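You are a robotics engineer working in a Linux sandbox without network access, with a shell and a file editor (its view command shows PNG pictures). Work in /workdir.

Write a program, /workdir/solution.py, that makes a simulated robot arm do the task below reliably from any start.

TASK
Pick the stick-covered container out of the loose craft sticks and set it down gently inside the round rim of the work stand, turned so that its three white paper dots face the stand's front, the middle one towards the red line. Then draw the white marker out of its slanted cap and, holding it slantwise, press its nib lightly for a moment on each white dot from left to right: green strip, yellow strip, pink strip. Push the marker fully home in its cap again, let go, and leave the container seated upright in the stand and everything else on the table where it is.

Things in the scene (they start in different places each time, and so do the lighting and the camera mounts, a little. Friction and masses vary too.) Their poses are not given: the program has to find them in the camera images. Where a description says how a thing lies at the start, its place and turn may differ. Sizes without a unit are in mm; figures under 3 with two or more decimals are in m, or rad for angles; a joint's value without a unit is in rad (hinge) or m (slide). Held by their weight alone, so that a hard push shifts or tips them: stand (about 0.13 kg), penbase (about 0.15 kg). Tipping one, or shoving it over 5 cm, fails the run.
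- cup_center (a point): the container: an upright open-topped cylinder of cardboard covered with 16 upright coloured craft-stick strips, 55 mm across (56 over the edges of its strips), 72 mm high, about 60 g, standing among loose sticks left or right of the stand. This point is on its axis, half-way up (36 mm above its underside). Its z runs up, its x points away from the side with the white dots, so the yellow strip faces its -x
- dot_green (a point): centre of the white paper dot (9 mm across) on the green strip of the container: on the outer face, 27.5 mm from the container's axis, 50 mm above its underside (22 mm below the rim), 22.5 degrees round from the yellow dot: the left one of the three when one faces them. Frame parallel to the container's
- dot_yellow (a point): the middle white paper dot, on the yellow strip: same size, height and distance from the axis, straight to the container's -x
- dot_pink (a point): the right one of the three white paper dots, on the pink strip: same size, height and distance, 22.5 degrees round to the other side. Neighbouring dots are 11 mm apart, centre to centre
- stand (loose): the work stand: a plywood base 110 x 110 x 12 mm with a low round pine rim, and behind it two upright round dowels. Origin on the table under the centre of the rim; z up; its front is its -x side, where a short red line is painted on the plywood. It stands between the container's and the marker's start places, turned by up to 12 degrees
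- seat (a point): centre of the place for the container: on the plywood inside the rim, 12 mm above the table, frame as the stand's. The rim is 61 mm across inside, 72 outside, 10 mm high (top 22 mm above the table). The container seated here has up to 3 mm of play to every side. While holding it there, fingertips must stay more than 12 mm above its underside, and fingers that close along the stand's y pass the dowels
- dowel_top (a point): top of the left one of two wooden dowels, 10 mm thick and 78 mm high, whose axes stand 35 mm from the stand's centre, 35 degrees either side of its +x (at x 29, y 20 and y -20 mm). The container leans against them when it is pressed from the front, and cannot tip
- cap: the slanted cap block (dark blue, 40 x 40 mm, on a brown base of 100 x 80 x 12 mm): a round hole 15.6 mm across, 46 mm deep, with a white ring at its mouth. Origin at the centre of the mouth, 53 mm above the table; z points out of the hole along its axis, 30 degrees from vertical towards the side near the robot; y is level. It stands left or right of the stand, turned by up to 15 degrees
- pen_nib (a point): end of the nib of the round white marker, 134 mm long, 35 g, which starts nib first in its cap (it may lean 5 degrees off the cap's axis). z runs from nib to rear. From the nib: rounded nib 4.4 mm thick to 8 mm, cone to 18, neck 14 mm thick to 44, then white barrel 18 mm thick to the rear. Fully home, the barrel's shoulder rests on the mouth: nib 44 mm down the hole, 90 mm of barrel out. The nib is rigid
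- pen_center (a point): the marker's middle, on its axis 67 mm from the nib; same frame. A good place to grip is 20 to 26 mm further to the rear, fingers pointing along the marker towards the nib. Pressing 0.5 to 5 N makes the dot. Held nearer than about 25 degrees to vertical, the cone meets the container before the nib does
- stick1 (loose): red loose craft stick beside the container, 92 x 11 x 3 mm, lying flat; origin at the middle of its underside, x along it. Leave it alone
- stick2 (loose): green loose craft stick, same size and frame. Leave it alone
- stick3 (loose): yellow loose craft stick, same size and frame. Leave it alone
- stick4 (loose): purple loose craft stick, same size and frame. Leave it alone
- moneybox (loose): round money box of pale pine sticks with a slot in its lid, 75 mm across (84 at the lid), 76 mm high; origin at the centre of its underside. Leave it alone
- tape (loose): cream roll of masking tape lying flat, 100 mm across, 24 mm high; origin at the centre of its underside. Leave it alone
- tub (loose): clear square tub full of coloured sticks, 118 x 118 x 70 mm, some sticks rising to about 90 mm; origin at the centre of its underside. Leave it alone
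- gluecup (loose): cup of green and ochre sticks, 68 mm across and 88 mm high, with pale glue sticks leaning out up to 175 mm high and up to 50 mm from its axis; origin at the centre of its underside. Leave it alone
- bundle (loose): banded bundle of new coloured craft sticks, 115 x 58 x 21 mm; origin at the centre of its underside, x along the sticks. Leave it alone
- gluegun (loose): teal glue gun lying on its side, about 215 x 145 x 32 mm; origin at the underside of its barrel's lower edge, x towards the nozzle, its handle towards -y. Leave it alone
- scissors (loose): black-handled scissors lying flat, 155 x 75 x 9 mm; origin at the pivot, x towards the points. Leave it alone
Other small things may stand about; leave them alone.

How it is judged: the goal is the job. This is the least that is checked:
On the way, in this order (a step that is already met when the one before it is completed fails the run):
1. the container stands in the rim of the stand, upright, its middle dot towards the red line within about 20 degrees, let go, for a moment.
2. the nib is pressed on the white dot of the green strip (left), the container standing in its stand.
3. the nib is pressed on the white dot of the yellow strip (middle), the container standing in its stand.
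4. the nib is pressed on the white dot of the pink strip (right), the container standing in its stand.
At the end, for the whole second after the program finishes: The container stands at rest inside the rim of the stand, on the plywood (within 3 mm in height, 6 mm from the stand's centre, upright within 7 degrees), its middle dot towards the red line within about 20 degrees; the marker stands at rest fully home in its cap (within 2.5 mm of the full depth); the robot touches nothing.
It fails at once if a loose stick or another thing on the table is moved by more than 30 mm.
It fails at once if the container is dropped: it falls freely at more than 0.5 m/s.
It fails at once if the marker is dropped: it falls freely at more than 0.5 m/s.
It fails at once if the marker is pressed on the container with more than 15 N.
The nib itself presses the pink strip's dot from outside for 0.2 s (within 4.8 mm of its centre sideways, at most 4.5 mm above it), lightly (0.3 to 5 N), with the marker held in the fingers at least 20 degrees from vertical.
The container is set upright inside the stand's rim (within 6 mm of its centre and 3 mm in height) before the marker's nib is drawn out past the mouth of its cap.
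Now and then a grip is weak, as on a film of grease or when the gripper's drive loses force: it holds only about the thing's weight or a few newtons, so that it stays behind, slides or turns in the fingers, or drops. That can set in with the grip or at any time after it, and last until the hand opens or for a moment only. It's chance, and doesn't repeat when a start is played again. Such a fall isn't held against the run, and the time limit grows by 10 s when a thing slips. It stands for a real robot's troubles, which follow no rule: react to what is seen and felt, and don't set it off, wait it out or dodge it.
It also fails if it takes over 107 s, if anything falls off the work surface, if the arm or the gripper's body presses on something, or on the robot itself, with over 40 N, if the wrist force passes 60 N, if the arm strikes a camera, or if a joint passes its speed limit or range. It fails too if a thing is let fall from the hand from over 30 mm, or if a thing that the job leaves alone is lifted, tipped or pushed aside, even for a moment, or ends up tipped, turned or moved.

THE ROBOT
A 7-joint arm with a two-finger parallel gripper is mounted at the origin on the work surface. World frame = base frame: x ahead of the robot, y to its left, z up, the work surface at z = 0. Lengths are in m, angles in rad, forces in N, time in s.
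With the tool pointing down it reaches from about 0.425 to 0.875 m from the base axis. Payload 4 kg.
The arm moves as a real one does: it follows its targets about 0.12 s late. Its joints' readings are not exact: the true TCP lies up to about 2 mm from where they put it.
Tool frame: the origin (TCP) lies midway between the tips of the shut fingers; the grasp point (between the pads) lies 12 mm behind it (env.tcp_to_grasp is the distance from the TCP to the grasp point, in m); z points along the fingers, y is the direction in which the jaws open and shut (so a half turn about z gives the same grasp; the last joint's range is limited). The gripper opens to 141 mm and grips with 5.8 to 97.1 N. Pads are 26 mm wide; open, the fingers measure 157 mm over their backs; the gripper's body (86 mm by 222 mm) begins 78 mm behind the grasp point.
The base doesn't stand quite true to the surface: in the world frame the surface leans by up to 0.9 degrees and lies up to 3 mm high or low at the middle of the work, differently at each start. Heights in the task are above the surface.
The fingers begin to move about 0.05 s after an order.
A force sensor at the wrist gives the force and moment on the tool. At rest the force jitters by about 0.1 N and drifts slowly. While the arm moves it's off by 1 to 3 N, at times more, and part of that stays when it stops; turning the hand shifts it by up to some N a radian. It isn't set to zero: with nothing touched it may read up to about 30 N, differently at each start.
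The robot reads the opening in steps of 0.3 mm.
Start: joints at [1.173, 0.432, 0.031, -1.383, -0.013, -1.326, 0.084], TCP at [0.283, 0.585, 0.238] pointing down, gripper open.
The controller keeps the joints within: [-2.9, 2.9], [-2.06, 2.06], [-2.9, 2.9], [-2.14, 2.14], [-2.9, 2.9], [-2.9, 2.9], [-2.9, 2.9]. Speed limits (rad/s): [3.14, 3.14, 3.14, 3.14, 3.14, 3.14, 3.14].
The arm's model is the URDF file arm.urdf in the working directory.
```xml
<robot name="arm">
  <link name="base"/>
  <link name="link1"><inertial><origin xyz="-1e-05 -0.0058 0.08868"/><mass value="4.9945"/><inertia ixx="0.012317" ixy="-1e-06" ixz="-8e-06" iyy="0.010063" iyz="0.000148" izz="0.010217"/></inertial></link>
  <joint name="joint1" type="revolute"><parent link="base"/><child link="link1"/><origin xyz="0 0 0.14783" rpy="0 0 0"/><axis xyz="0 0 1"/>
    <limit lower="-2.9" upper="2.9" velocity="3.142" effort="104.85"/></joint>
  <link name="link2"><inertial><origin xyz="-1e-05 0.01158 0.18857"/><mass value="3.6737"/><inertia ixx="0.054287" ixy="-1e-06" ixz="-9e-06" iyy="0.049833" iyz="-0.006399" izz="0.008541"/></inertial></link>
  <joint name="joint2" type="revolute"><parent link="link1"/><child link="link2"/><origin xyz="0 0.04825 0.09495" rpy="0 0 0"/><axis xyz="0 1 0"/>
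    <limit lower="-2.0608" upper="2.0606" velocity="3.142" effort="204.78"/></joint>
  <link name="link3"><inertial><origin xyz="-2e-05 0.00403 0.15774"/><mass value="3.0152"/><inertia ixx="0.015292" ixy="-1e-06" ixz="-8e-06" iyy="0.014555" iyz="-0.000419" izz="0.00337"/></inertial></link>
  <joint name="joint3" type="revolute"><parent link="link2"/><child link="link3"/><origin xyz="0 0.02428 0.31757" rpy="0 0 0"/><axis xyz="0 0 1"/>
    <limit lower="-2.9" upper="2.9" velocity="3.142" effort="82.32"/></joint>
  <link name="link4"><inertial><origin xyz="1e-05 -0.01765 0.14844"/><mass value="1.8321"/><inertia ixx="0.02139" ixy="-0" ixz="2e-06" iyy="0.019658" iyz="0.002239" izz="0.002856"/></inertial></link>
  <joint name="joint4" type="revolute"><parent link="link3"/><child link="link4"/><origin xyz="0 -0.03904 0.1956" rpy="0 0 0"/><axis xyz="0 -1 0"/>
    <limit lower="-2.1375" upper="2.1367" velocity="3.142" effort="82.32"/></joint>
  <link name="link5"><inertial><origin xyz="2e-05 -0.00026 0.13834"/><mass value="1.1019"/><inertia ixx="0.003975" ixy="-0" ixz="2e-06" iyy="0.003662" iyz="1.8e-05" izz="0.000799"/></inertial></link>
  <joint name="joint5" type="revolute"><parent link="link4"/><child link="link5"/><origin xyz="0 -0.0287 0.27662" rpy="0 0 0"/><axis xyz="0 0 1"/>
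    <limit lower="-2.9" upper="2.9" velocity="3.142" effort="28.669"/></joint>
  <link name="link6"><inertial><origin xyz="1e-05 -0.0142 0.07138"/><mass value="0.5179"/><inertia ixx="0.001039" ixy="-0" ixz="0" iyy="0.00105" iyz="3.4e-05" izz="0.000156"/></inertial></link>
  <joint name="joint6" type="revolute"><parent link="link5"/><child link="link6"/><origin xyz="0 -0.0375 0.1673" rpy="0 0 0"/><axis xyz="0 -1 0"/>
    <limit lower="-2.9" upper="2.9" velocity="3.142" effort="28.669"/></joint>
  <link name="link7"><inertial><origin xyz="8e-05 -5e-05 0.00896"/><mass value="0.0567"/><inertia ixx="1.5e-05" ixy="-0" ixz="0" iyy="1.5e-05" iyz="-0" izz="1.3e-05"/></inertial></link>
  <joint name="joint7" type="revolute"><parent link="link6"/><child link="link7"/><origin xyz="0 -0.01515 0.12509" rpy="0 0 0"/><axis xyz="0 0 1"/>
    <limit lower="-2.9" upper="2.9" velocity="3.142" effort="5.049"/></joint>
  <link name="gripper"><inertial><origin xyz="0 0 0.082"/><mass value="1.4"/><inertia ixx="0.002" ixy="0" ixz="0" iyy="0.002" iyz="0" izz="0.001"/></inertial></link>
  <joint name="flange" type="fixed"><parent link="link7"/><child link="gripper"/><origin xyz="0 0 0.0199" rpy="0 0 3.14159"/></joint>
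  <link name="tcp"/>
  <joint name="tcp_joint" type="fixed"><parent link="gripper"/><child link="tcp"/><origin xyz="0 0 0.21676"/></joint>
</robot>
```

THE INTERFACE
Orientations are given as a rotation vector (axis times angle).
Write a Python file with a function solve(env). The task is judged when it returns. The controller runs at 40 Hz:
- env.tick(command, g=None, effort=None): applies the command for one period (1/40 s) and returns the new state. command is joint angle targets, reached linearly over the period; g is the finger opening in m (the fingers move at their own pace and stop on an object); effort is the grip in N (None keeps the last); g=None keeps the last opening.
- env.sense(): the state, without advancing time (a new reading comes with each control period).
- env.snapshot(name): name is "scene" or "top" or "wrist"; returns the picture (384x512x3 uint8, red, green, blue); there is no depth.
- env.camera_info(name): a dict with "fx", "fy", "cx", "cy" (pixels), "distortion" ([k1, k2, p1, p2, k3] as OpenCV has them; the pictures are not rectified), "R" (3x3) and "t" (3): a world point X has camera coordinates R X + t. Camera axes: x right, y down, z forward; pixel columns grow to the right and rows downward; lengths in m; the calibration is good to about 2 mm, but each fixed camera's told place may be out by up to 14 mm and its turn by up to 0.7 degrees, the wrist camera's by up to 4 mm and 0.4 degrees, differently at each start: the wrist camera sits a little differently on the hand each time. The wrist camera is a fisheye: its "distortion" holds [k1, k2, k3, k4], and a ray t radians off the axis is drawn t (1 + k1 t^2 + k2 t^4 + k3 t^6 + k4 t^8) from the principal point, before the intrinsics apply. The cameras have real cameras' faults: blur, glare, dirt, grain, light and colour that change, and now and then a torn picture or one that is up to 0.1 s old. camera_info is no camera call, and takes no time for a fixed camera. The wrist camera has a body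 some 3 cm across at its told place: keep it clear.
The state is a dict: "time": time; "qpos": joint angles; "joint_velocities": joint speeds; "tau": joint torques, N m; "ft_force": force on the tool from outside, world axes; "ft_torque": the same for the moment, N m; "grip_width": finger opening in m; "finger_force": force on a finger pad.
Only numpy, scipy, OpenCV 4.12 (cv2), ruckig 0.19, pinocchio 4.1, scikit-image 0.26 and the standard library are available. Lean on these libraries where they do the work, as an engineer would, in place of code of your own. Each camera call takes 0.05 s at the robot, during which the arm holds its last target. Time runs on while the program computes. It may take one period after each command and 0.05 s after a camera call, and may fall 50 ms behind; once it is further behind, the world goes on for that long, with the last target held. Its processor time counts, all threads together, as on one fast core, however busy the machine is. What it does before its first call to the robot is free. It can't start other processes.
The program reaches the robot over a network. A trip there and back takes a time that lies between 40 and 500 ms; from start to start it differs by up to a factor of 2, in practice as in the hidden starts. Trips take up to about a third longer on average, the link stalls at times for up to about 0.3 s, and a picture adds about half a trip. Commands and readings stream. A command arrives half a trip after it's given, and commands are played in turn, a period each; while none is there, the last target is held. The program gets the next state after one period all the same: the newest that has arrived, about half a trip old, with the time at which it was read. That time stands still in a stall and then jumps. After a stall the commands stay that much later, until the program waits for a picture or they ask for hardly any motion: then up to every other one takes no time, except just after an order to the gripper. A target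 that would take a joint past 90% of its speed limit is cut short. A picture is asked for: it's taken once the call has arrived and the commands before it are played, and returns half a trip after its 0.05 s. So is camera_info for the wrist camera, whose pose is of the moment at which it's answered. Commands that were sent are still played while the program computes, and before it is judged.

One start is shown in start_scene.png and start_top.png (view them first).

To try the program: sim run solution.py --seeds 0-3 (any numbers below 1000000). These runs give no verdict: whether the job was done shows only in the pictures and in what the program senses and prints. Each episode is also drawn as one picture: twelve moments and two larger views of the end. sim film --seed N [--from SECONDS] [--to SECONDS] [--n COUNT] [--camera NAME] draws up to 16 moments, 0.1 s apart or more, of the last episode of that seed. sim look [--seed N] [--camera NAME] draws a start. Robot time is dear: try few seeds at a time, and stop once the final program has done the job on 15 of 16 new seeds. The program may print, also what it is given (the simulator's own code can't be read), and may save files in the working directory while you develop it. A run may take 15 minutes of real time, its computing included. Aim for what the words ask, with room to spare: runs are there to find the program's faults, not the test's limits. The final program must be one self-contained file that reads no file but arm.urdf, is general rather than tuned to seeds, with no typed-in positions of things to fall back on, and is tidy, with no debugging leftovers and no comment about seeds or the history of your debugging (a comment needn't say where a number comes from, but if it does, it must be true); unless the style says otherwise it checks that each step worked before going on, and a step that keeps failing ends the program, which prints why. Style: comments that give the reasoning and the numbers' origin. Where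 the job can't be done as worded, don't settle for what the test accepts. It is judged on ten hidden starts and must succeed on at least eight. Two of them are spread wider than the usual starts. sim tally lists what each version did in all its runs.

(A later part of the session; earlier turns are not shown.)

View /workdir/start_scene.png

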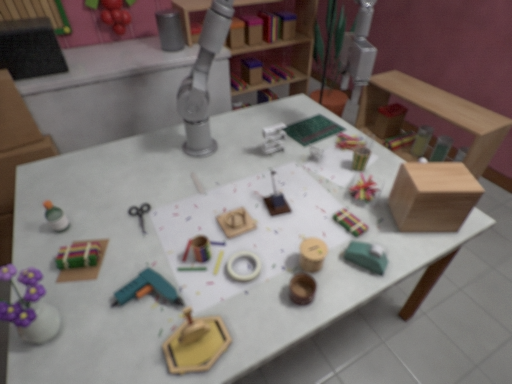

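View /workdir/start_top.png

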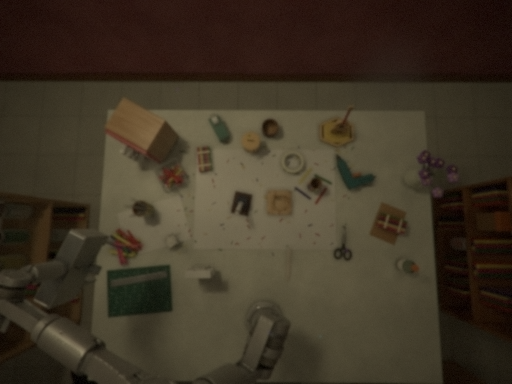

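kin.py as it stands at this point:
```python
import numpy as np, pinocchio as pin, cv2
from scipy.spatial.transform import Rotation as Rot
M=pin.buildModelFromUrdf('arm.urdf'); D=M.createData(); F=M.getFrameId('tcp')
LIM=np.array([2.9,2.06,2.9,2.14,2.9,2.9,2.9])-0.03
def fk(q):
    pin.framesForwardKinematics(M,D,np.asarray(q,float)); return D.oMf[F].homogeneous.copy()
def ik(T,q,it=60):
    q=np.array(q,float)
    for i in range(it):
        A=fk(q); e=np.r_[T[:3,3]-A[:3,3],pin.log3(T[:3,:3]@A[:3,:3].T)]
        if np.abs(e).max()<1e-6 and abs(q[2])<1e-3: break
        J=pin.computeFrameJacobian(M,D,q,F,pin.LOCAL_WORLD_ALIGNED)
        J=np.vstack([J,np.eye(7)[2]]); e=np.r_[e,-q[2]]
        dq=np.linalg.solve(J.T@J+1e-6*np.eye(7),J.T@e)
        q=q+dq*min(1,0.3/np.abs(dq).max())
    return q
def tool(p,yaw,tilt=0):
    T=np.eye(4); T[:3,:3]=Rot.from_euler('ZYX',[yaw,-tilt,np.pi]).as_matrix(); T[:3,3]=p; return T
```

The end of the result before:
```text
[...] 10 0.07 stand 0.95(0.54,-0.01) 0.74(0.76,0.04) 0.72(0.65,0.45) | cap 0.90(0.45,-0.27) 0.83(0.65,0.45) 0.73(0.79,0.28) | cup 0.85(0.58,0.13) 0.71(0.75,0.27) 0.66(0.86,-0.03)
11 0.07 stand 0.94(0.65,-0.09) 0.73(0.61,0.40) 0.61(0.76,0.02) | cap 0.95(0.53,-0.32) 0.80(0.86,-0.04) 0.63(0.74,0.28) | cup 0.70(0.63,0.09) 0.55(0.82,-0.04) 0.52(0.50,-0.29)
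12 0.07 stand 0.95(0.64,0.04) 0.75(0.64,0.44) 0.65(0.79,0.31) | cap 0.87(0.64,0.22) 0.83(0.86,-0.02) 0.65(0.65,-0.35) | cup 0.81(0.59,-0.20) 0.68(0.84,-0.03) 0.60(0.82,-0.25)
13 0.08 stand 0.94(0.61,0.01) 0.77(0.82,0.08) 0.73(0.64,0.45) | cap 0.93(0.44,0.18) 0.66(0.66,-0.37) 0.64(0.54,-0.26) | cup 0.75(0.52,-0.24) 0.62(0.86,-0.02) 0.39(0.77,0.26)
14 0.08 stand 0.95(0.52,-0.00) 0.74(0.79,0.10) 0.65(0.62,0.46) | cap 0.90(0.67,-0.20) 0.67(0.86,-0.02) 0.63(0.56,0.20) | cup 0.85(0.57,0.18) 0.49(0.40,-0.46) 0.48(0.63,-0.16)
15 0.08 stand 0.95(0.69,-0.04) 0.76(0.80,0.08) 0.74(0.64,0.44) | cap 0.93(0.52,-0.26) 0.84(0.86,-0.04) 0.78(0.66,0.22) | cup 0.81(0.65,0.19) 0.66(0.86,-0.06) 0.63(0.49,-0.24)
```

```bash
cd /workdir; python3 -c "
from kin import *
np.set_printoptions(precision=3,suppress=True)
def ik3(T,q,q3):
    q=q.copy()
    for i in range(60):
        A=fk(q); e=np.r_[T[:3,3]-A[:3,3],pin.log3(T[:3,:3]@A[:3,:3].T),q3-q[2]]
        J=np.vstack([pin.computeFrameJacobian(M,D,q,F,pin.LOCAL_WORLD_ALIGNED),np.eye(7)[2]])
        dq=np.linalg.solve(J,e); q=q+dq*min(1,0.3/np.abs(dq).max())
    return q
q0=np.array([0,.3,0,-1.8,0,-1,0.])
for p in [(.44,0,.04),(.44,0,.16),(.55,0,.05),(.75,0,.05),(.75,0,.16)]:
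  for q3 in (0,.3,.6,.9): print(p,q3,ik3(tool(p,0),q0,q3))
"
```

```text
(0.44, 0, 0.04) 0 [ 0.109  0.285  0.    -2.135 -0.    -0.721  0.109]
(0.44, 0, 0.04) 0.3 [-0.149  0.245  0.3   -2.192 -0.109 -0.719  0.224]
(0.44, 0, 0.04) 0.6 [-0.405  0.223  0.6   -2.243 -0.19  -0.722  0.326]
(0.44, 0, 0.04) 0.9 [-0.654  0.22   0.9   -2.289 -0.258 -0.732  0.428]
(0.44, 0, 0.16) 0 [ 0.109  0.114  0.    -2.004 -0.    -1.024  0.109]
(0.44, 0, 0.16) 0.3 [-0.169  0.072  0.3   -2.05  -0.025 -1.022  0.143]
(0.44, 0, 0.16) 0.6 [-0.449  0.036  0.6   -2.092 -0.024 -1.02   0.164]
(0.44, 0, 0.16) 0.9 [-0.729 -0.001  0.9   -2.127  0.001 -1.015  0.171]
(0.55, 0, 0.05) 0 [ 0.087  0.437  0.    -1.864 -0.    -0.841  0.087]
(0.55, 0, 0.05) 0.3 [-0.15   0.398  0.3   -1.925 -0.154 -0.84   0.232]
(0.55, 0, 0.05) 0.6 [-0.388  0.388  0.6   -1.983 -0.287 -0.854  0.368]
(0.55, 0, 0.05) 0.9 [-0.619  0.41   0.9   -2.034 -0.415 -0.887  0.51 ]
(0.75, 0, 0.05) 0 [ 0.064  0.76   0.    -1.285 -0.    -1.096  0.064]
(0.75, 0, 0.05) 0.3 [-0.115  0.723  0.3   -1.355 -0.221 -1.097  0.215]
(0.75, 0, 0.05) 0.6 [-0.302  0.723  0.6   -1.422 -0.426 -1.127  0.364]
(0.75, 0, 0.05) 0.9 [-0.483  0.769  0.9   -1.481 -0.626 -1.196  0.512]
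(0.75, 0, 0.16) 0 [ 0.064  0.677  0.    -1.17  -0.    -1.295  0.064]
(0.75, 0, 0.16) 0.3 [-0.109  0.638  0.3   -1.236 -0.184 -1.294  0.186]
(0.75, 0, 0.16) 0.6 [-0.29   0.632  0.6   -1.3   -0.352 -1.314  0.307]
(0.75, 0, 0.16) 0.9 [-0.467  0.665  0.9   -1.357 -0.517 -1.361  0.432]
```

```bash
cd /workdir; cat > arm0.py <<'E'
import numpy as np, cv2, pinocchio as pin
from scipy import ndimage
from scipy.spatial.transform import Rotation as Rot
DT=1/40
from_kin=True
E
cat kin.py top.py > p2.py; cat >> p2.py <<'E'
import pickle,time
def solve(env):
    q=env.sense()['qpos'].copy(); out=[]
    top=(env.snapshot('top'),env.camera_info('top')); scene=(env.snapshot('scene'),env.camera_info('scene'))
    c=overhead_candidates(*top)
    S=max([p for s,p in c['stand'] if p[0]<.73 and abs(p[1])<.2][:1],key=len); C=c['cup'][0][1]; P=[p for s,p in c['cap'] if p[0]<.75][0]
    print(S,C,P)
    def go(x,y,z,yaw,wait=True):
        nonlocal q
        r=np.hypot(x,y); k=max(1,.42/r)
        q1=ik(tool((x*k,y*k,z),yaw),q); n=int(max(0.9,np.abs(q1-q)[:6].max()/.7,abs(q1[6]-q[6])/1.2)*40)
        for i in range(1,n+1):
            u=i/n; env.tick(q+(q1-q)*(10*u**3-15*u**4+6*u**5))
        q=q1
        if not wait: return
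        for i in range(20): env.tick(q)
        im=env.snapshot('wrist'); s=env.sense()
        out.append((im,s['qpos']))
    w=env.camera_info('wrist'); q0=env.sense()['qpos']
    go(.4,.4,.28,1.0,False)
    for name,p in sorted([('S',S),('C',C),('P',P)],key=lambda a:-a[1][1]):
        if name=='S':
            go(p[0],p[1]+.02,.16,1.4); go(p[0]-.02,p[1],.16,0); go(p[0],p[1]-.02,.16,-1.4)
        elif name=='C':
            go(p[0],p[1]+.06,.16,1.4); go(p[0]+.06,p[1],.16,0); go(p[0],p[1]-.06,.16,-1.4)
        else:
            go(p[0]-.02,p[1]+.01,.17,1.3); go(p[0]-.05,p[1],.17,0); go(p[0]-.02,p[1]-.01,.17,-1.3)
    pickle.dump(dict(top=top,scene=scene,w=w,q0=q0,views=out,S=S,C=C,P=P),open('data/s%.4f.pk'%time.time(),'wb'))
E
sim run p2.py --seeds 0,1,4,8,11 2>&1 | grep -v drawn; ls data
```

```text
seed 0: ran (21.92 s, 0.05 s of it while the program computed)
  peaks (forces smoothed over 0.04 s; joint_speed as a share of its limit): {'wrist_N': 4.3, 'joint_speed': 0.72}
  printed:
    [0.592 0.088] [ 0.472 -0.156] [0.584 0.256]
seed 1: ran (21.49 s)
  peaks (forces smoothed over 0.04 s; joint_speed as a share of its limit): {'wrist_N': 5.18, 'joint_speed': 0.72}
  printed:
    [0.632 0.06 ] [ 0.524 -0.132] [0.62  0.212]
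seed 4: ran (21.87 s, 0.05 s of it while the program computed)
  peaks (forces smoothed over 0.04 s; joint_speed as a share of its limit): {'wrist_N': 5.76, 'joint_speed': 0.72}
  printed:
    [0.508 0.032] [0.624 0.208] [ 0.504 -0.272]
seed 8: ran (21.74 s)
  peaks (forces smoothed over 0.04 s; joint_speed as a share of its limit): {'wrist_N': 6.71, 'joint_speed': 0.72}
  printed:
    [ 0.568 -0.052] [0.6   0.132] [ 0.46  -0.256]
seed 11: ran (22.18 s, 0.06 s of it while the program computed)
  peaks (forces smoothed over 0.04 s; joint_speed as a share of its limit): {'wrist_N': 5.22, 'joint_speed': 0.71}
  printed:
    [ 0.632 -0.068] [0.608 0.116] [ 0.516 -0.3  ]
5 run
p1.pk
s1799217280.8372.pk
s1799217281.0057.pk
s1799217281.6675.pk
s1799217281.7528.pk
s1799217322.3809.pk
```

```bash
cd /workdir; cat > ld.py <<'E'
import pickle,glob,numpy as np
def load():
    D=[pickle.load(open(f,'rb')) for f in sorted(glob.glob('data/s1*.pk'))]
    key={0.088:0,0.06:1,0.032:4,-0.052:8,-0.068:11}
    return dict(sorted((key[round(d['S'][1],3)],d) for d in D))
E
python3 -c "
from kin import *
from ld import *
D=load()
for nm in 'SCP':
  rows=[]
  for s,d in D.items():
    w=d['w'];C=np.eye(4);C[:3,:3]=w['R'];C[:3,3]=w['t'];X=C@fk(d['q0'])
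    if nm=='S':print(np.linalg.inv(X)[:3,3],w['fx'],w['cx'],w['distortion'])
    order=sorted('SCP',key=lambda n:-d[n][1]); k=order.index(nm)*3; row=[]
    for im,q in d['views'][k:k+3]:
      p=(X@np.linalg.inv(fk(q))@np.r_[d[nm],.03,1])[:3]
      uv=p[:2]/p[2]*190+[255.5,191.5]
      row.append(cv2.resize(cv2.getRectSubPix(im[...,::-1].copy(),(120,120),tuple(uv)),None,fx=3,fy=3,interpolation=cv2.INTER_CUBIC))
    rows.append(np.vstack(row))
  cv2.imwrite(f'm{nm}.png',np.hstack(rows))
"
```

View /workdir/mS.png

View /workdir/mC.png

View /workdir/mP.png

```text
[ 0.08201743 -0.01608304 -0.19712522] 189.64000000000001 255.5 [0.3497 0.0012 0.     0.    ]
[ 0.0820174  -0.01606998 -0.19712533] 189.64000000000001 255.5 [0.3497 0.0012 0.     0.    ]
[ 0.082017   -0.01606987 -0.19712571] 189.64000000000001 255.5 [0.3497 0.0012 0.     0.    ]
[ 0.08201837 -0.01607286 -0.19712334] 189.64000000000001 255.5 [0.3497 0.0012 0.     0.    ]
[ 0.08201741 -0.01607024 -0.19712435] 189.64000000000001 255.5 [0.3497 0.0012 0.     0.    ]
```

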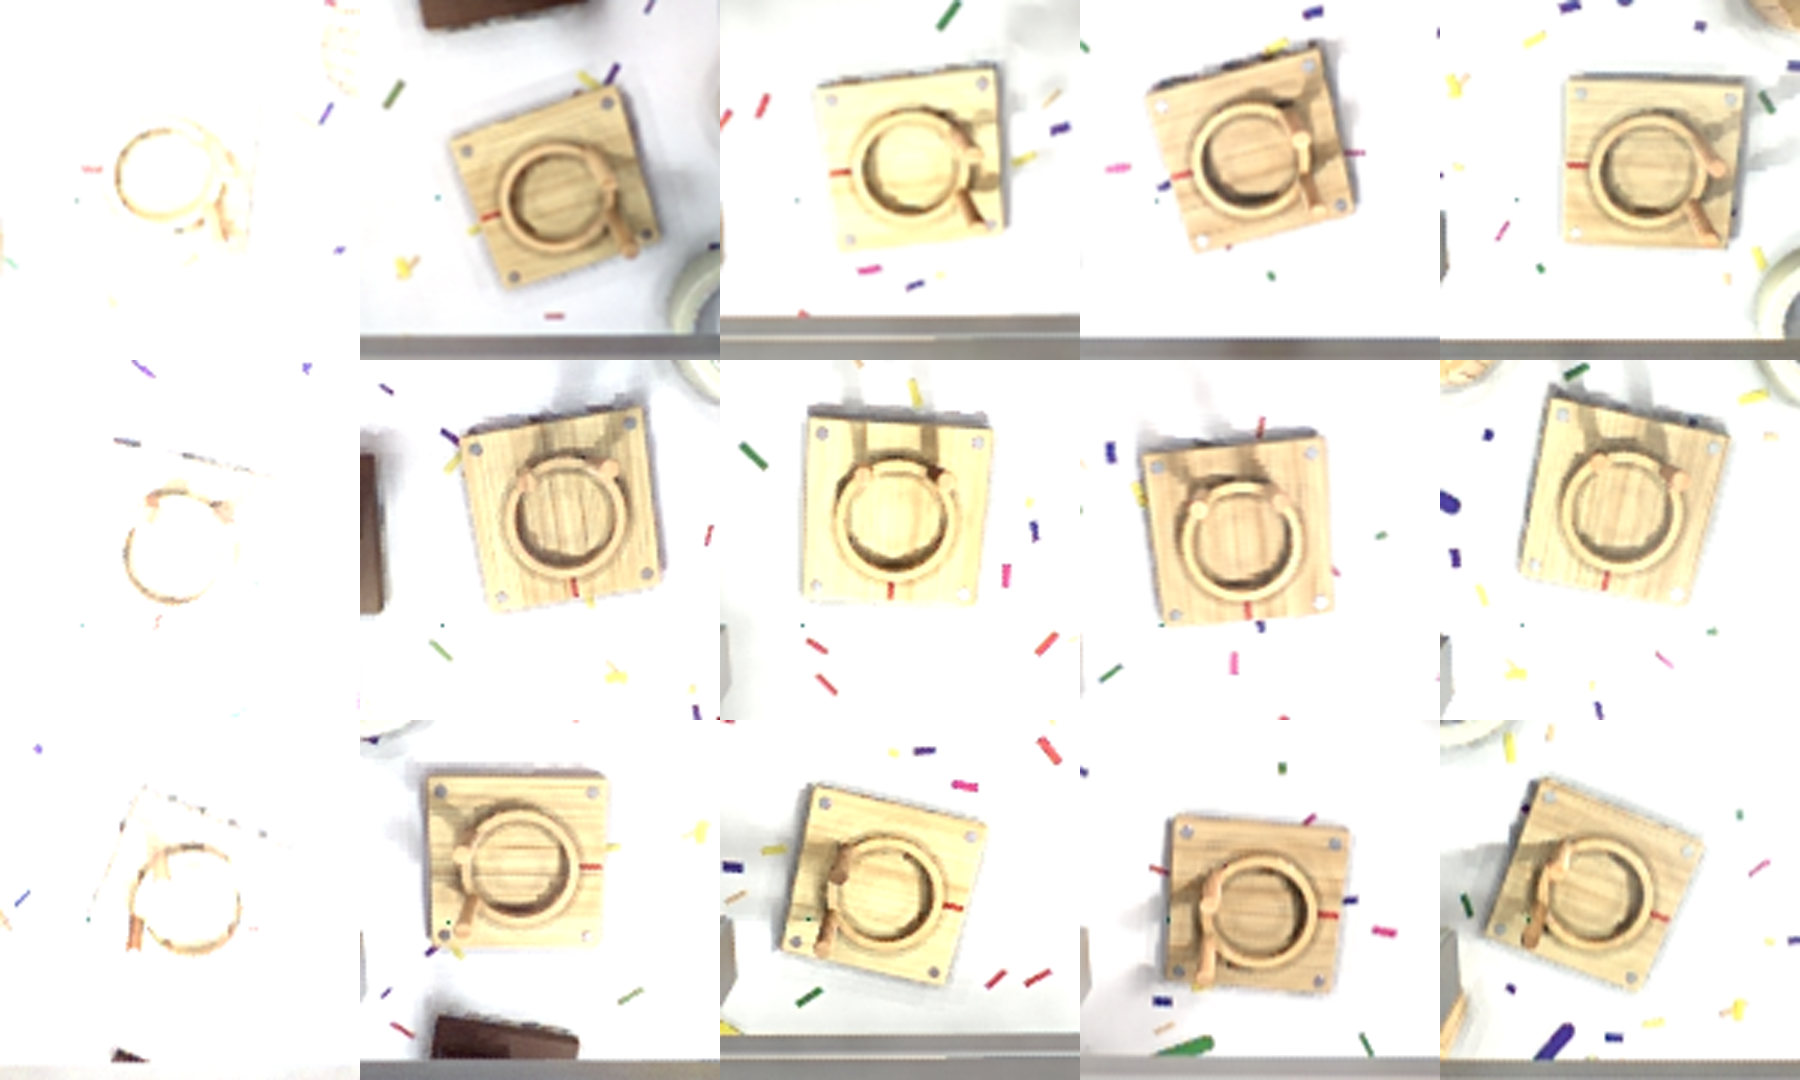

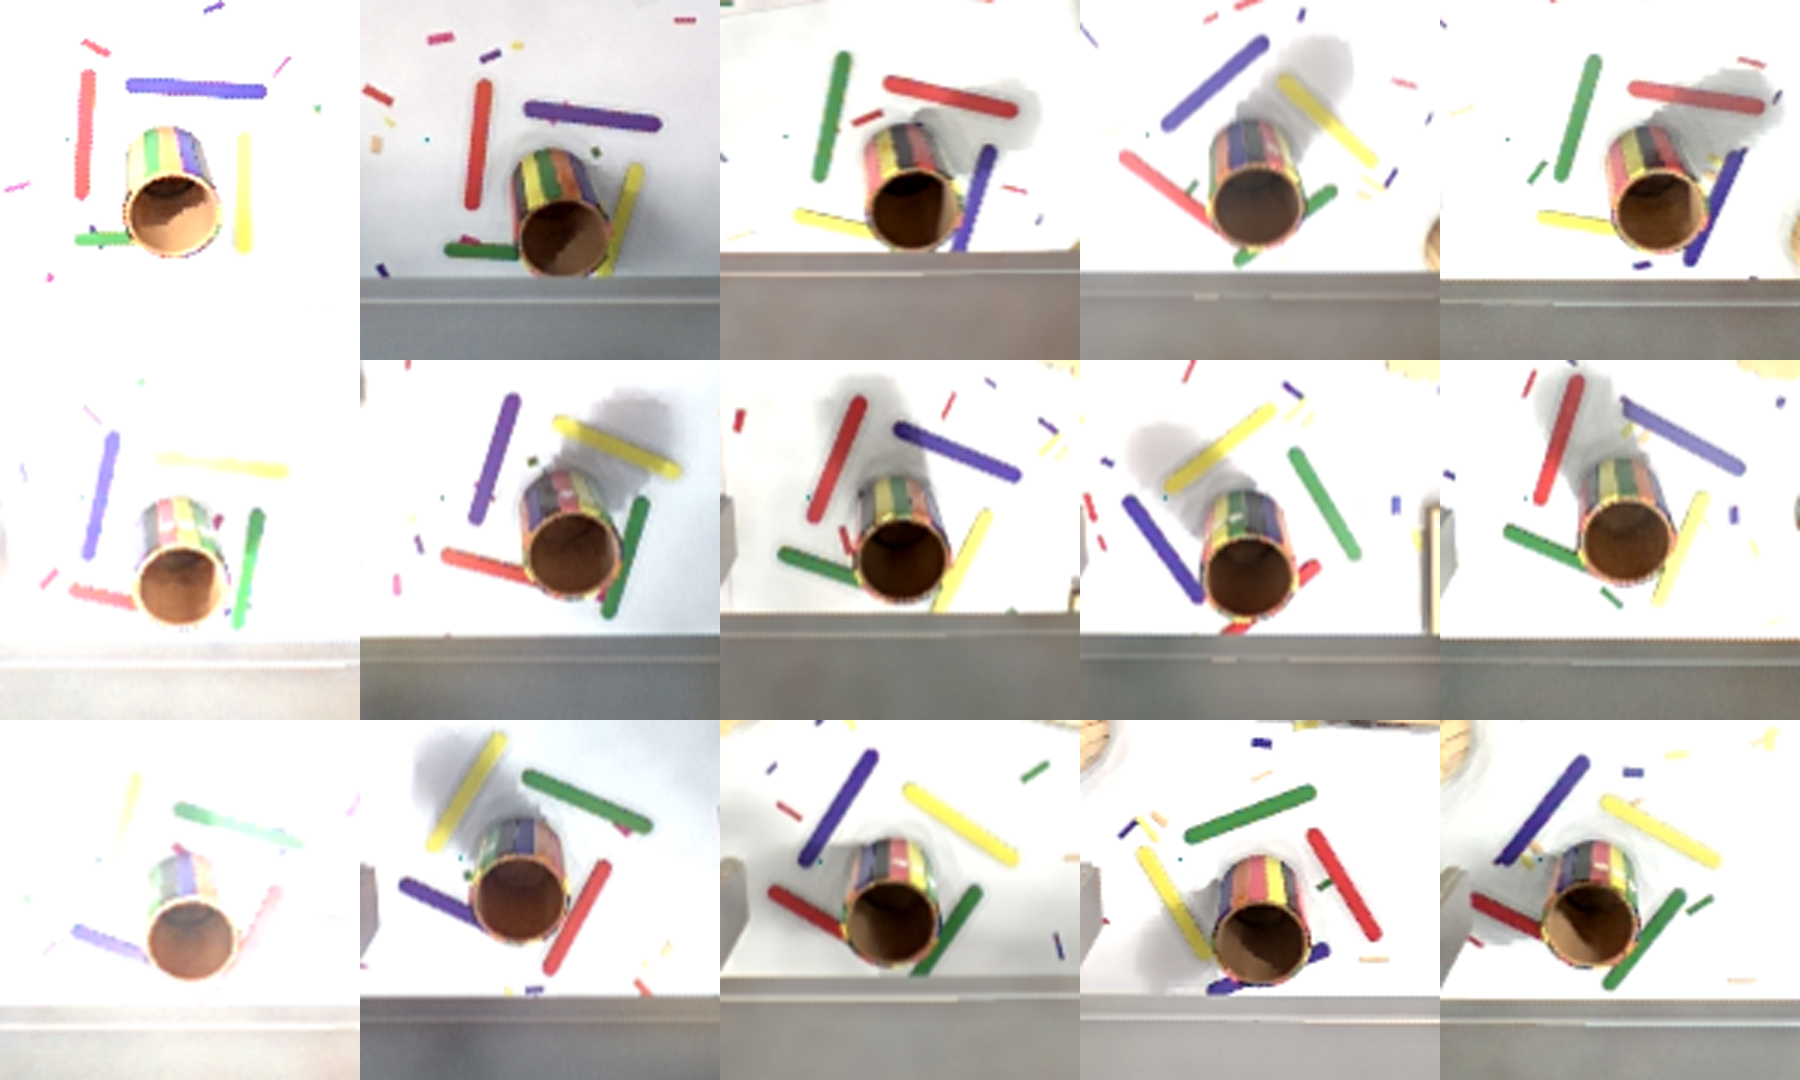

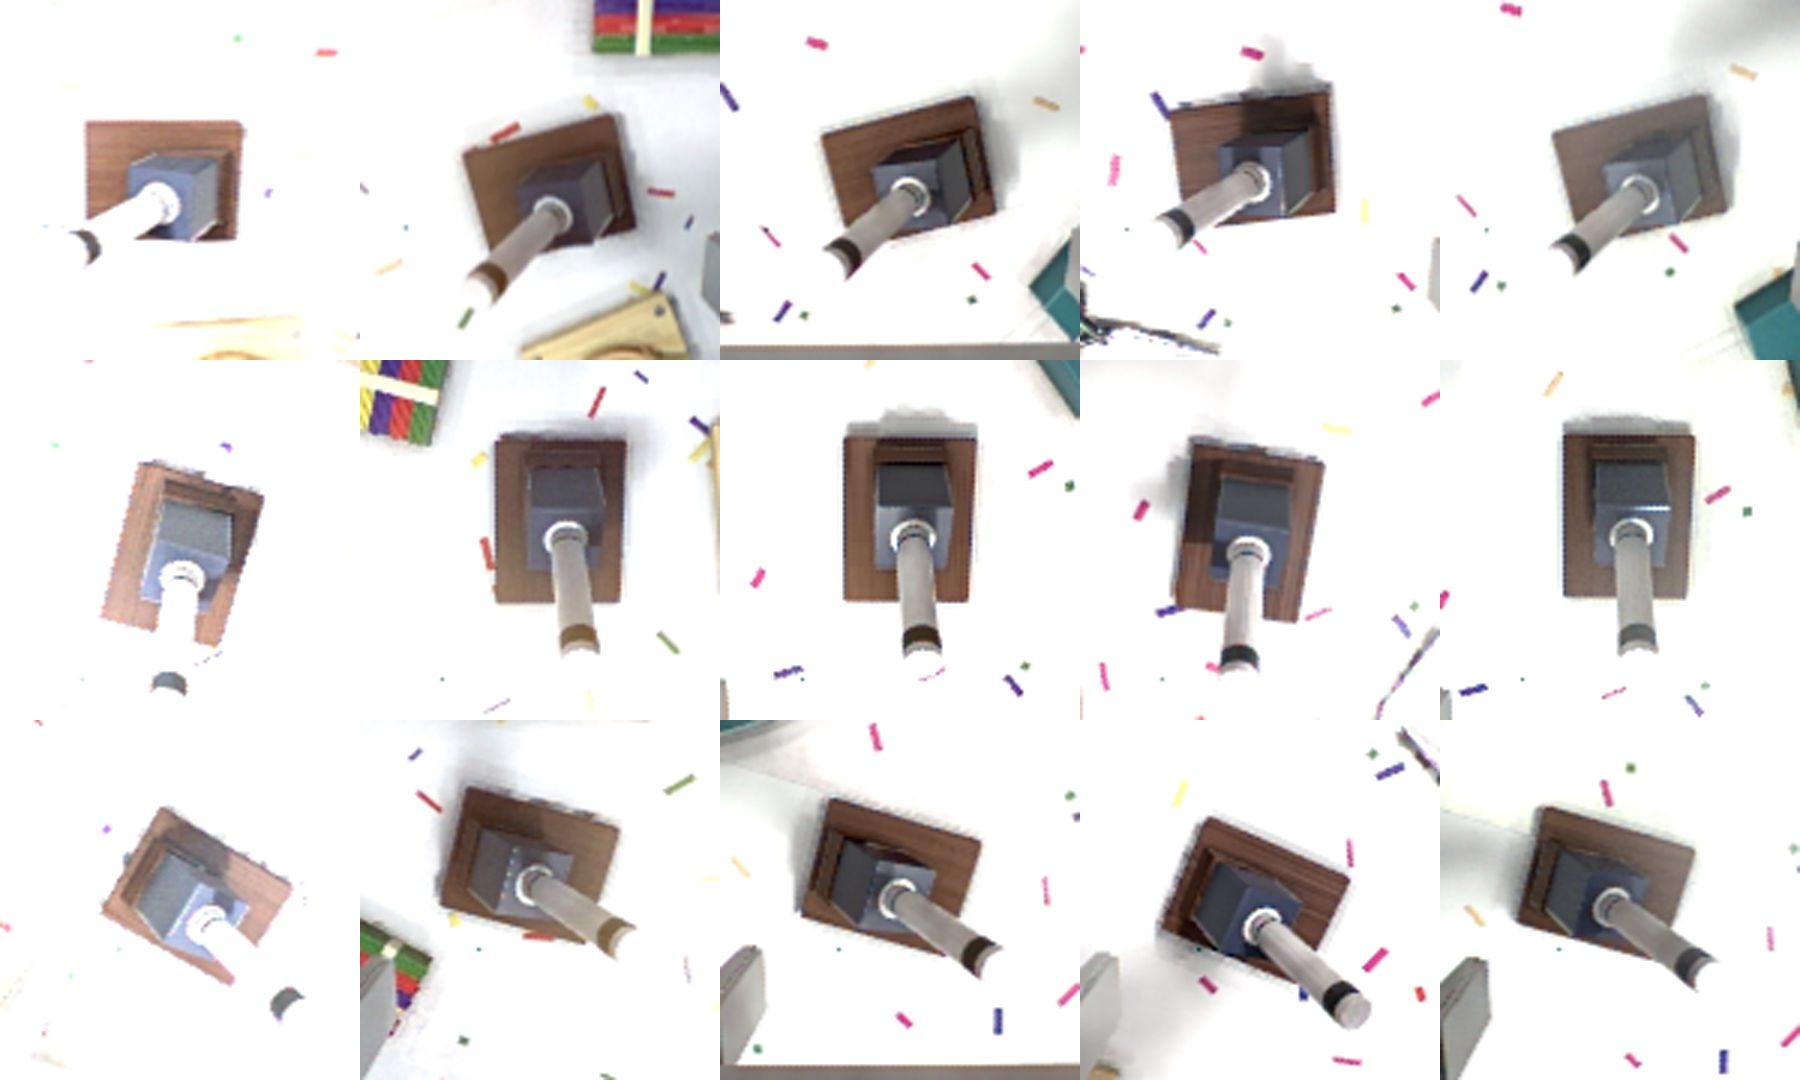

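```bash
cd /workdir; cat > vis.py <<'E'
import numpy as np, cv2, pinocchio as pin
from scipy import ndimage
from scipy.optimize import least_squares
from kin import fk
G=dict(base=0.005,bore=0.0245,band0=0.120,band1=0.130,ring=0.012,red0=0.038,red1=0.053)
UP=np.array([0,0,1.0])
def frame(p=(0,0,0), yaw=0.0, pitch=0.0, roll=0.0):
    T=np.eye(4); T[:3,:3]=pin.rpy.rpyToMatrix(roll,pitch,yaw); T[:3,3]=p; return T
def apply(T,P): return P@T[:3,:3].T+T[:3,3]
inv=np.linalg.inv

def line(a,b,step=0.003):
    a,b=np.array(a,float),np.array(b,float); n=max(2,int(np.linalg.norm(b-a)/step))
    u=((np.arange(n)+0.5)/n)[:,None]
    return np.hstack([a+(b-a)*u,np.tile((b-a)/np.linalg.norm(b-a),(n,1))])
def circle(r,z,n,centre=(0,0)):
    a=np.arange(n)*2*np.pi/n; c,s=np.cos(a),np.sin(a)
    return np.c_[centre[0]+r*c,centre[1]+r*s,np.full(n,z),-s,c,np.zeros(n)]
def rectangle(x0,x1,y,z,step=0.004):
    c=[(x0,-y,z),(x1,-y,z),(x1,y,z),(x0,y,z)]
    return np.vstack([line(c[i-1],c[i],step) for i in range(4)])
def flanks(eye,r,z0,z1,centre=(0,0),step=0.004):
    d=eye[:2]-centre; dist=np.linalg.norm(d)
    if dist<2.5*r: return np.zeros((0,6))
    ends=np.arctan2(d[1],d[0])+np.array([-1,1])*np.arccos(r/dist)
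    return np.vstack([line((x,y,z0),(x,y,z1),step) for x,y in centre+r*np.c_[np.cos(ends),np.sin(ends)]])
def moved(T,E): return np.hstack([apply(T,E[:,:3]),E[:,3:]@T[:3,:3].T])
def slab(P,D,lo,hi):
    D=np.where(abs(D)<1e-9,1e-9,D); a,b=(lo-P)/D,(hi-P)/D
    return np.minimum(a,b),np.maximum(a,b)
def behind_box(P,eye,lo,hi):
    a,b=slab(P,eye-P,np.array(lo),np.array(hi))
    return np.maximum(a.max(1),0)<np.minimum(b.min(1),1)
def behind_rod(P,eye,r,z0,z1,centre=(0,0)):
    D=eye-P; a,b=slab(P[:,2],D[:,2],z0,z1); a,b=np.maximum(a,0),np.minimum(b,1)
    p,d=P[:,:2]-centre,D[:,:2]
    t=np.clip(-(p*d).sum(1)/((d*d).sum(1)+1e-12),a,np.maximum(a,b))
    return (a<b)&(np.linalg.norm(p+t[:,None]*d,axis=1)<r)
def facing(E,eye,sign=1,least=0.0):
    n=E[:,:2]/np.linalg.norm(E[:,:2],axis=1)[:,None]; d=eye-E[:,:3]
    return sign*(n*d[:,:2]).sum(1)/np.linalg.norm(d,axis=1)>least

DOWELS=[0.035*np.array([np.cos(a),np.sin(a)]) for a in np.radians([35,-35])]
def stand_edges(eye,holding=False):
    foot_in,foot_out=circle(0.0305,0.012,40),circle(0.036,0.012,40)
    E=np.vstack([rectangle(-0.055,0.055,0.055,0.012),circle(0.0305,0.022,48),circle(0.036,0.022,40),
                 foot_in[facing(foot_in,eye,-1,0.3)],foot_out[facing(foot_out,eye,1,0.3)]])
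    for c in DOWELS: E=E[~behind_rod(E[:,:3],eye,0.007,0,0.079,c)]
    E=np.vstack([E]+[flanks(eye,0.005,0.026,0.076,c,0.006) for c in DOWELS]+[line((-G['red0']-.002,y,0.012),(-G['red1'],y,0.012),0.002) for y in (-0.002,0.002)])
    if holding: E=E[~behind_rod(E[:,:3],eye,0.033,0.012,0.086)]
    return E
STRIP=np.pi/8
def cup_edges(eye):
    foot,top=circle(0.0277,0.0,32),circle(0.0277,0.072,32)
    return np.vstack([circle(G['bore'],0.072,64),top[~facing(top,eye,1,-0.05)],foot[facing(foot,eye,1,0.1)],flanks(eye,0.0278,0.004,0.068,step=0.006)])
def cup_edges_fine(eye):
    seams=np.vstack([line((x,y,0.016),(x,y,0.068),0.007) for x,y in 0.0279*np.c_[np.cos(a:=(np.arange(16)+.5)*STRIP),np.sin(a)]])
    return np.vstack([cup_edges(eye),seams[facing(seams,eye,1,0.17)]])
MOUTH=frame((0,0,0.053),pitch=-np.pi/6)
def cap_edges(eye):
    e=apply(inv(MOUTH),eye)
    B=np.vstack([rectangle(-0.02,0.02,0.02,0,0.003),circle(G['ring'],0,24)]+[line((x,y,0),(x,y,-0.025)) for x in (-0.02,0.02) for y in (-0.02,0.02)])
    E=np.vstack([moved(inv(MOUTH),rectangle(G['base']-0.05,G['base']+0.05,0.04,0.012,0.003)),B])
    n=len(E)-len(B)
    pad=np.where(np.arange(len(E))<n,0.0225,0.0195)
    hid=np.r_[behind_box(E[:n,:3],e,(-0.0225,-0.0225,-0.06),(0.0225,0.0225,0.002)),behind_box(B[:,:3],e,(-0.0195,-0.0195,-0.06),(0.0195,0.0195,-0.0005))]
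    hid|=behind_rod(E[:,:3],e,0.0105,0.001,0.092)
    return moved(MOUTH,E[~hid])
def pen_edges(eye):
    rings=np.vstack([circle(0.009,z,28) for z in (G['band0'],G['band1'])])
    return np.vstack([flanks(eye,0.009,0.05,0.116,step=0.005),flanks(eye,0.009,G['band0']+.001,G['band1']-.001,step=0.0015),rings[facing(rings,eye,1,0.15)]])

class Lens:
    def __init__(s,info,q):
        s.f=np.array([info['fx'],info['fy']]); s.c=np.array([info['cx'],info['cy']]); s.k=np.asarray(info['distortion'])
        T=np.eye(4); T[:3,:3],T[:3,3]=info['R'],info['t']; s.mount=inv(T@fk(q))
    def project(s,P):
        r=np.hypot(P[...,0],P[...,1])+1e-12; t=np.arctan2(r,P[...,2]); t2=t*t
        d=t*(1+t2*(s.k[0]+t2*(s.k[1]+t2*(s.k[2]+t2*s.k[3]))))
        return P[...,:2]*(d/r)[...,None]*s.f+s.c
def sample(img,uv):
    sh=uv.shape[:-1]; m=uv.reshape(sh[0],-1,2).astype(np.float32)
    return cv2.remap(img,m,None,cv2.INTER_LINEAR,borderMode=cv2.BORDER_REPLICATE).reshape(*sh,-1)
class View:
    def __init__(s,image,q,width):
        s.raw=image; s.image=cv2.GaussianBlur(image.astype(np.float32),(0,0),0.6); s.tool=fk(q); s.width=width; s._o=None
    def oriented(s):
        if s._o is None:
            im=cv2.GaussianBlur(s.image[:256],(0,0),0.7); gx,gy=cv2.Sobel(im,-1,1,0,scale=1/8),cv2.Sobel(im,-1,0,1,scale=1/8)
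            xx,xy,yy=[(a*b).mean(2) for a,b in ((gx,gx),(gx,gy),(gy,gy))]
            tr=xx+yy; k=np.sqrt(tr)/(np.sqrt(tr)+5)/(tr+1e-3)
            s._o=np.dstack([(xx-yy)*k,2*xy*k])
        return s._o
class Thing:
    def __init__(s,edges,x,sigma,place):
        s.edges,s.x,s.x0,s.sigma,s.place=edges,np.array(x,float),np.array(x,float),np.array(sigma,float),place
        s.views=[]
class World:
    def __init__(s,lens):
        s.lens=lens; s.x=np.zeros(10); s.sigma=np.array([.002]*3+[.004]*3+[.002,.008,.008,.3])
    def mount(s): return s.lens.mount@pin.exp6(s.x[:6]).homogeneous
    def on_table(s,x):
        z,sx,sy=s.x[6:9]
        return frame((x[0],x[1],z+sx*(x[0]-0.58)+sy*x[1]),0,-sx,sy)@frame(yaw=x[2])
    def seen(s,thing,view,T=None):
        T=thing.place(thing.x) if T is None else T
        mount=s.mount(); A=inv(view.tool@mount)@T
        E=thing.edges(inv(A)[:3,3]); C=moved(A,E)
        uv=s.lens.project(C[:,:3]); d=(s.lens.project(C[:,:3]+1e-4*C[:,3:])-uv)/1e-4
        L=np.linalg.norm(d,axis=1); n=np.c_[-d[:,1],d[:,0]]/(L[:,None]+1e-9)
        ok=(uv[:,0]>6)&(uv[:,0]<505)&(uv[:,1]>6)&(uv[:,1]<240)&(L>80)&(C[:,2]>0.05)
        P=apply(mount,C[:,:3]); w=view.width/2
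        for lo,hi in ((w-0.003,w+0.012),(-w-0.012,-w+0.003)):
            ok&=~behind_box(P,mount[:3,3],(-0.016,lo,-0.09),(0.016,hi,0.003))
        return E[ok,:3],uv[ok],n[ok],ok.mean()
    def score_map(s,thing,view,x,shifts):
        T=thing.place(x); P,uv,n,part=s.seen(thing,view,T)
        if len(P)<20: return np.zeros(len(shifts))
        C=inv(view.tool@s.mount()); Pc=apply(C@T,P)
        J=np.stack([(s.lens.project(Pc+0.01*C[:3,k])-s.lens.project(Pc-0.01*C[:3,k]))/0.02 for k in (0,1)])
        at=uv+(shifts@J.reshape(2,-1)).reshape(len(shifts),-1,2)
        o=sample(view.oriented(),at)
        w=np.c_[n[:,0]**2-n[:,1]**2,2*n[:,0]*n[:,1]]
        return o.reshape(len(shifts),-1)@w.ravel()/len(P)*min(1,part/0.7)
    def search(s,thing,views,yaws,reach=0.042,slack=0.006):
        step=0.0015; g=np.arange(-reach,reach+1e-6,step); shifts=np.stack(np.meshgrid(g,g,indexing='ij'),-1)
        maps=np.array([[s.score_map(thing,v,np.r_[thing.x[:2],a],shifts.reshape(-1,2)).reshape(len(g),len(g)) for a in yaws] for v in views])
        k=int(round(slack/step)); yy,xx=np.mgrid[-k:k+1,-k:k+1]
        pooled=ndimage.maximum_filter(maps,(1,1,2*k+1,2*k+1)).mean(0)
        a,i,j=np.unravel_index(np.argmax(pooled+0.1*ndimage.uniform_filter(pooled,(1,2*k+1,2*k+1))),pooled.shape)
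        near=(abs(shifts-shifts[i,j])<slack+1e-6).all(-1)
        each=[np.r_[thing.x[:2]+shifts.reshape(-1,2)[np.argmax(np.where(near,m[a],-1))],yaws[a]] for m in maps]
        return pooled[a,i,j],each
    def match(s,thing,view,reach,T=None):
        P,uv,n,part=s.seen(thing,view,T)
        if len(P)<12 or part<0.5: return None
        o=np.arange(-reach-1,reach+1.01,0.5); t=np.c_[n[:,1],-n[:,0]]
        prof=sample(view.image,uv[:,None,None]+o[None,:,None,None]*n[:,None,None]+np.array([-1,0,1])[None,None,:,None]*t[:,None,None]).mean(2)
        d=prof[:,2:]-prof[:,:-2]; mag=np.sqrt((d*d).mean(2)); o=o[1:-1]
        m=mag[:,1:-1]; peak=(m>=mag[:,:-2])&(m>mag[:,2:])
        val=peak*m/(m+12)*np.exp(-0.5*(o[1:-1]/(0.7*reach))**2)
        k=val.argmax(1)+1; i=np.arange(len(P)); a,b,c=mag[i,k-1],mag[i,k],mag[i,k+1]
        off=o[k]+0.25*(a-c)/np.minimum(a-2*b+c,-1e-6)
        ok=(val.max(1)>0)&(b>4)
        return dict(thing=thing,view=view,P=P[ok],n=n[ok],at=((uv*n).sum(1)+off)[ok],w=(b/(b+12))[ok],
                    polarity=(d[i,k].mean(1)/(b+1e-6))[ok],off=off[ok],count=len(P))
    def adjust(s,matches,free,wobble=0.0005):
        matches=[m for m in matches if m and len(m['P'])]
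        if not matches: return
        views=list({id(m['view']):m['view'] for m in matches}.values()); things=list({id(m['thing']):m['thing'] for m in matches}.values())
        vi=np.array([views.index(m['view']) for m in matches]); ti=np.array([things.index(m['thing']) for m in matches])
        owner=np.repeat(np.arange(len(matches)),[len(m['P']) for m in matches])
        P,n,at,w,pol=[np.concatenate([m[k] for m in matches]) for k in ('P','n','at','w','polarity')]
        hands=np.array([inv(v.tool) for v in views])
        cuts=np.cumsum([0]+[len(f.x) for f in free]); sig=np.concatenate([f.sigma for f in free]); x0=np.concatenate([getattr(f,'x0',0*f.x) for f in free])
        def residual(u):
            x=x0+u[:cuts[-1]]*sig
            for f,a,b in zip(free,cuts,cuts[1:]): f.x=x[a:b]
            T=np.array([t.place(t.x) for t in things])[ti]; T[:,:2,3]+=wobble*u[cuts[-1]:].reshape(-1,2)[vi]
            A=(inv(s.mount())@hands[vi]@T)[owner]
            r=(s.lens.project(np.einsum('nij,nj->ni',A[:,:3,:3],P)+A[:,:3,3])*n).sum(1)-at-s.x[9]*pol
            return np.r_[w*np.sign(r)*0.6*np.sqrt(np.log1p((r/0.6)**2))/0.8,u]
        u=np.r_[(np.concatenate([f.x for f in free])-x0)/sig,np.zeros(2*len(views))]
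        residual(least_squares(residual,u,max_nfev=4,x_scale='jac').x)
    def refine(s,things,free,reaches=(2.5,2,1.5)):
        for r in reaches:
            ms=[s.match(t,v,r) for t in things for v in t.views]; s.adjust(ms,free)
        return ms
E
cat > t1.py <<'E'
from vis import *
from ld import load
import time,sys
np.set_printoptions(precision=2,suppress=True,linewidth=200)
def overlay(W,t,v,size=100,k=4):
    P,uv,n,_=W.seen(t,v); c=np.round(uv.mean(0)) if len(uv) else np.array([255.,150])
    im=cv2.resize(cv2.getRectSubPix(v.raw[...,::-1].copy(),(size+1,size+1),tuple(c)),None,fx=k,fy=k,interpolation=cv2.INTER_CUBIC)
    for p in (uv-c+size/2+.5)*k-.5: cv2.circle(im,tuple(np.round(p*8).astype(int)),7,(255,0,0) ,-1,cv2.LINE_AA,3)
    return im
def fit(d,verbose=True):
    W=World(Lens(d['w'],d['q0'])); V=[View(im,q,.14) for im,q in d['views']]
    order=sorted('SCP',key=lambda n:-d[n][1]); T={}; ms=[]; t0=time.process_time()
    for nm,e,yaws in (('S',stand_edges,np.radians(np.arange(-21,22,3))),('C',cup_edges,[0]),('P',cap_edges,np.radians(np.arange(-24,25,3)))):
        t=T[nm]=Thing(e,np.r_[d[nm],0],[.05,.05,1],W.on_table); k=order.index(nm)*3; t.views=V[k:k+3]
        sc,each=W.search(t,t.views,yaws); t.x=np.mean(each,0)
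        if verbose:print(nm,round(sc,2),((np.array(each)[:,:2]-d[nm])*1e3).ravel(),np.degrees(t.x[2]))
        ms+=[W.match(t,v,2.5,t.place(x)) for v,x in zip(t.views,each)]
    W.adjust(ms,[W,*T.values()]); t1=time.process_time()
    ms=W.refine(T.values(),[W,*T.values()])
    if verbose:print('t',t1-t0,time.process_time()-t1,W.x[:9]*1e3,W.x[9],[round(np.median(abs(m['off'])),2) for m in ms if m])
    return W,T,V
if __name__=='__main__':
  R={k:[] for k in 'SCP'}
  for s,d in load().items():
    print(s); W,T,V=fit(d)
    for k in R: R[k].append(np.vstack([overlay(W,T[k],v,90) for v in T[k].views]))
  for k in R: cv2.imwrite(f'm{k}.png',np.hstack(R[k]))
E
export OMP_NUM_THREADS=1 OPENBLAS_NUM_THREADS=1; python3 t1.py
```

View /workdir/mP.png

```text
Traceback (most recent call last):
  File "/workdir/t1.py", line 1, in <module>
    from vis import *
  File "/workdir/vis.py", line 57
    seams=np.vstack([line((x,y,0.016),(x,y,0.068),0.007) for x,y in 0.0279*np.c_[np.cos(a:=(np.arange(16)+.5)*STRIP),np.sin(a)]])
                                                                                        ^^^^^^^^^^^^^^^^^^^^^^^^^^^
SyntaxError: assignment expression cannot be used in a comprehension iterable expression
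```

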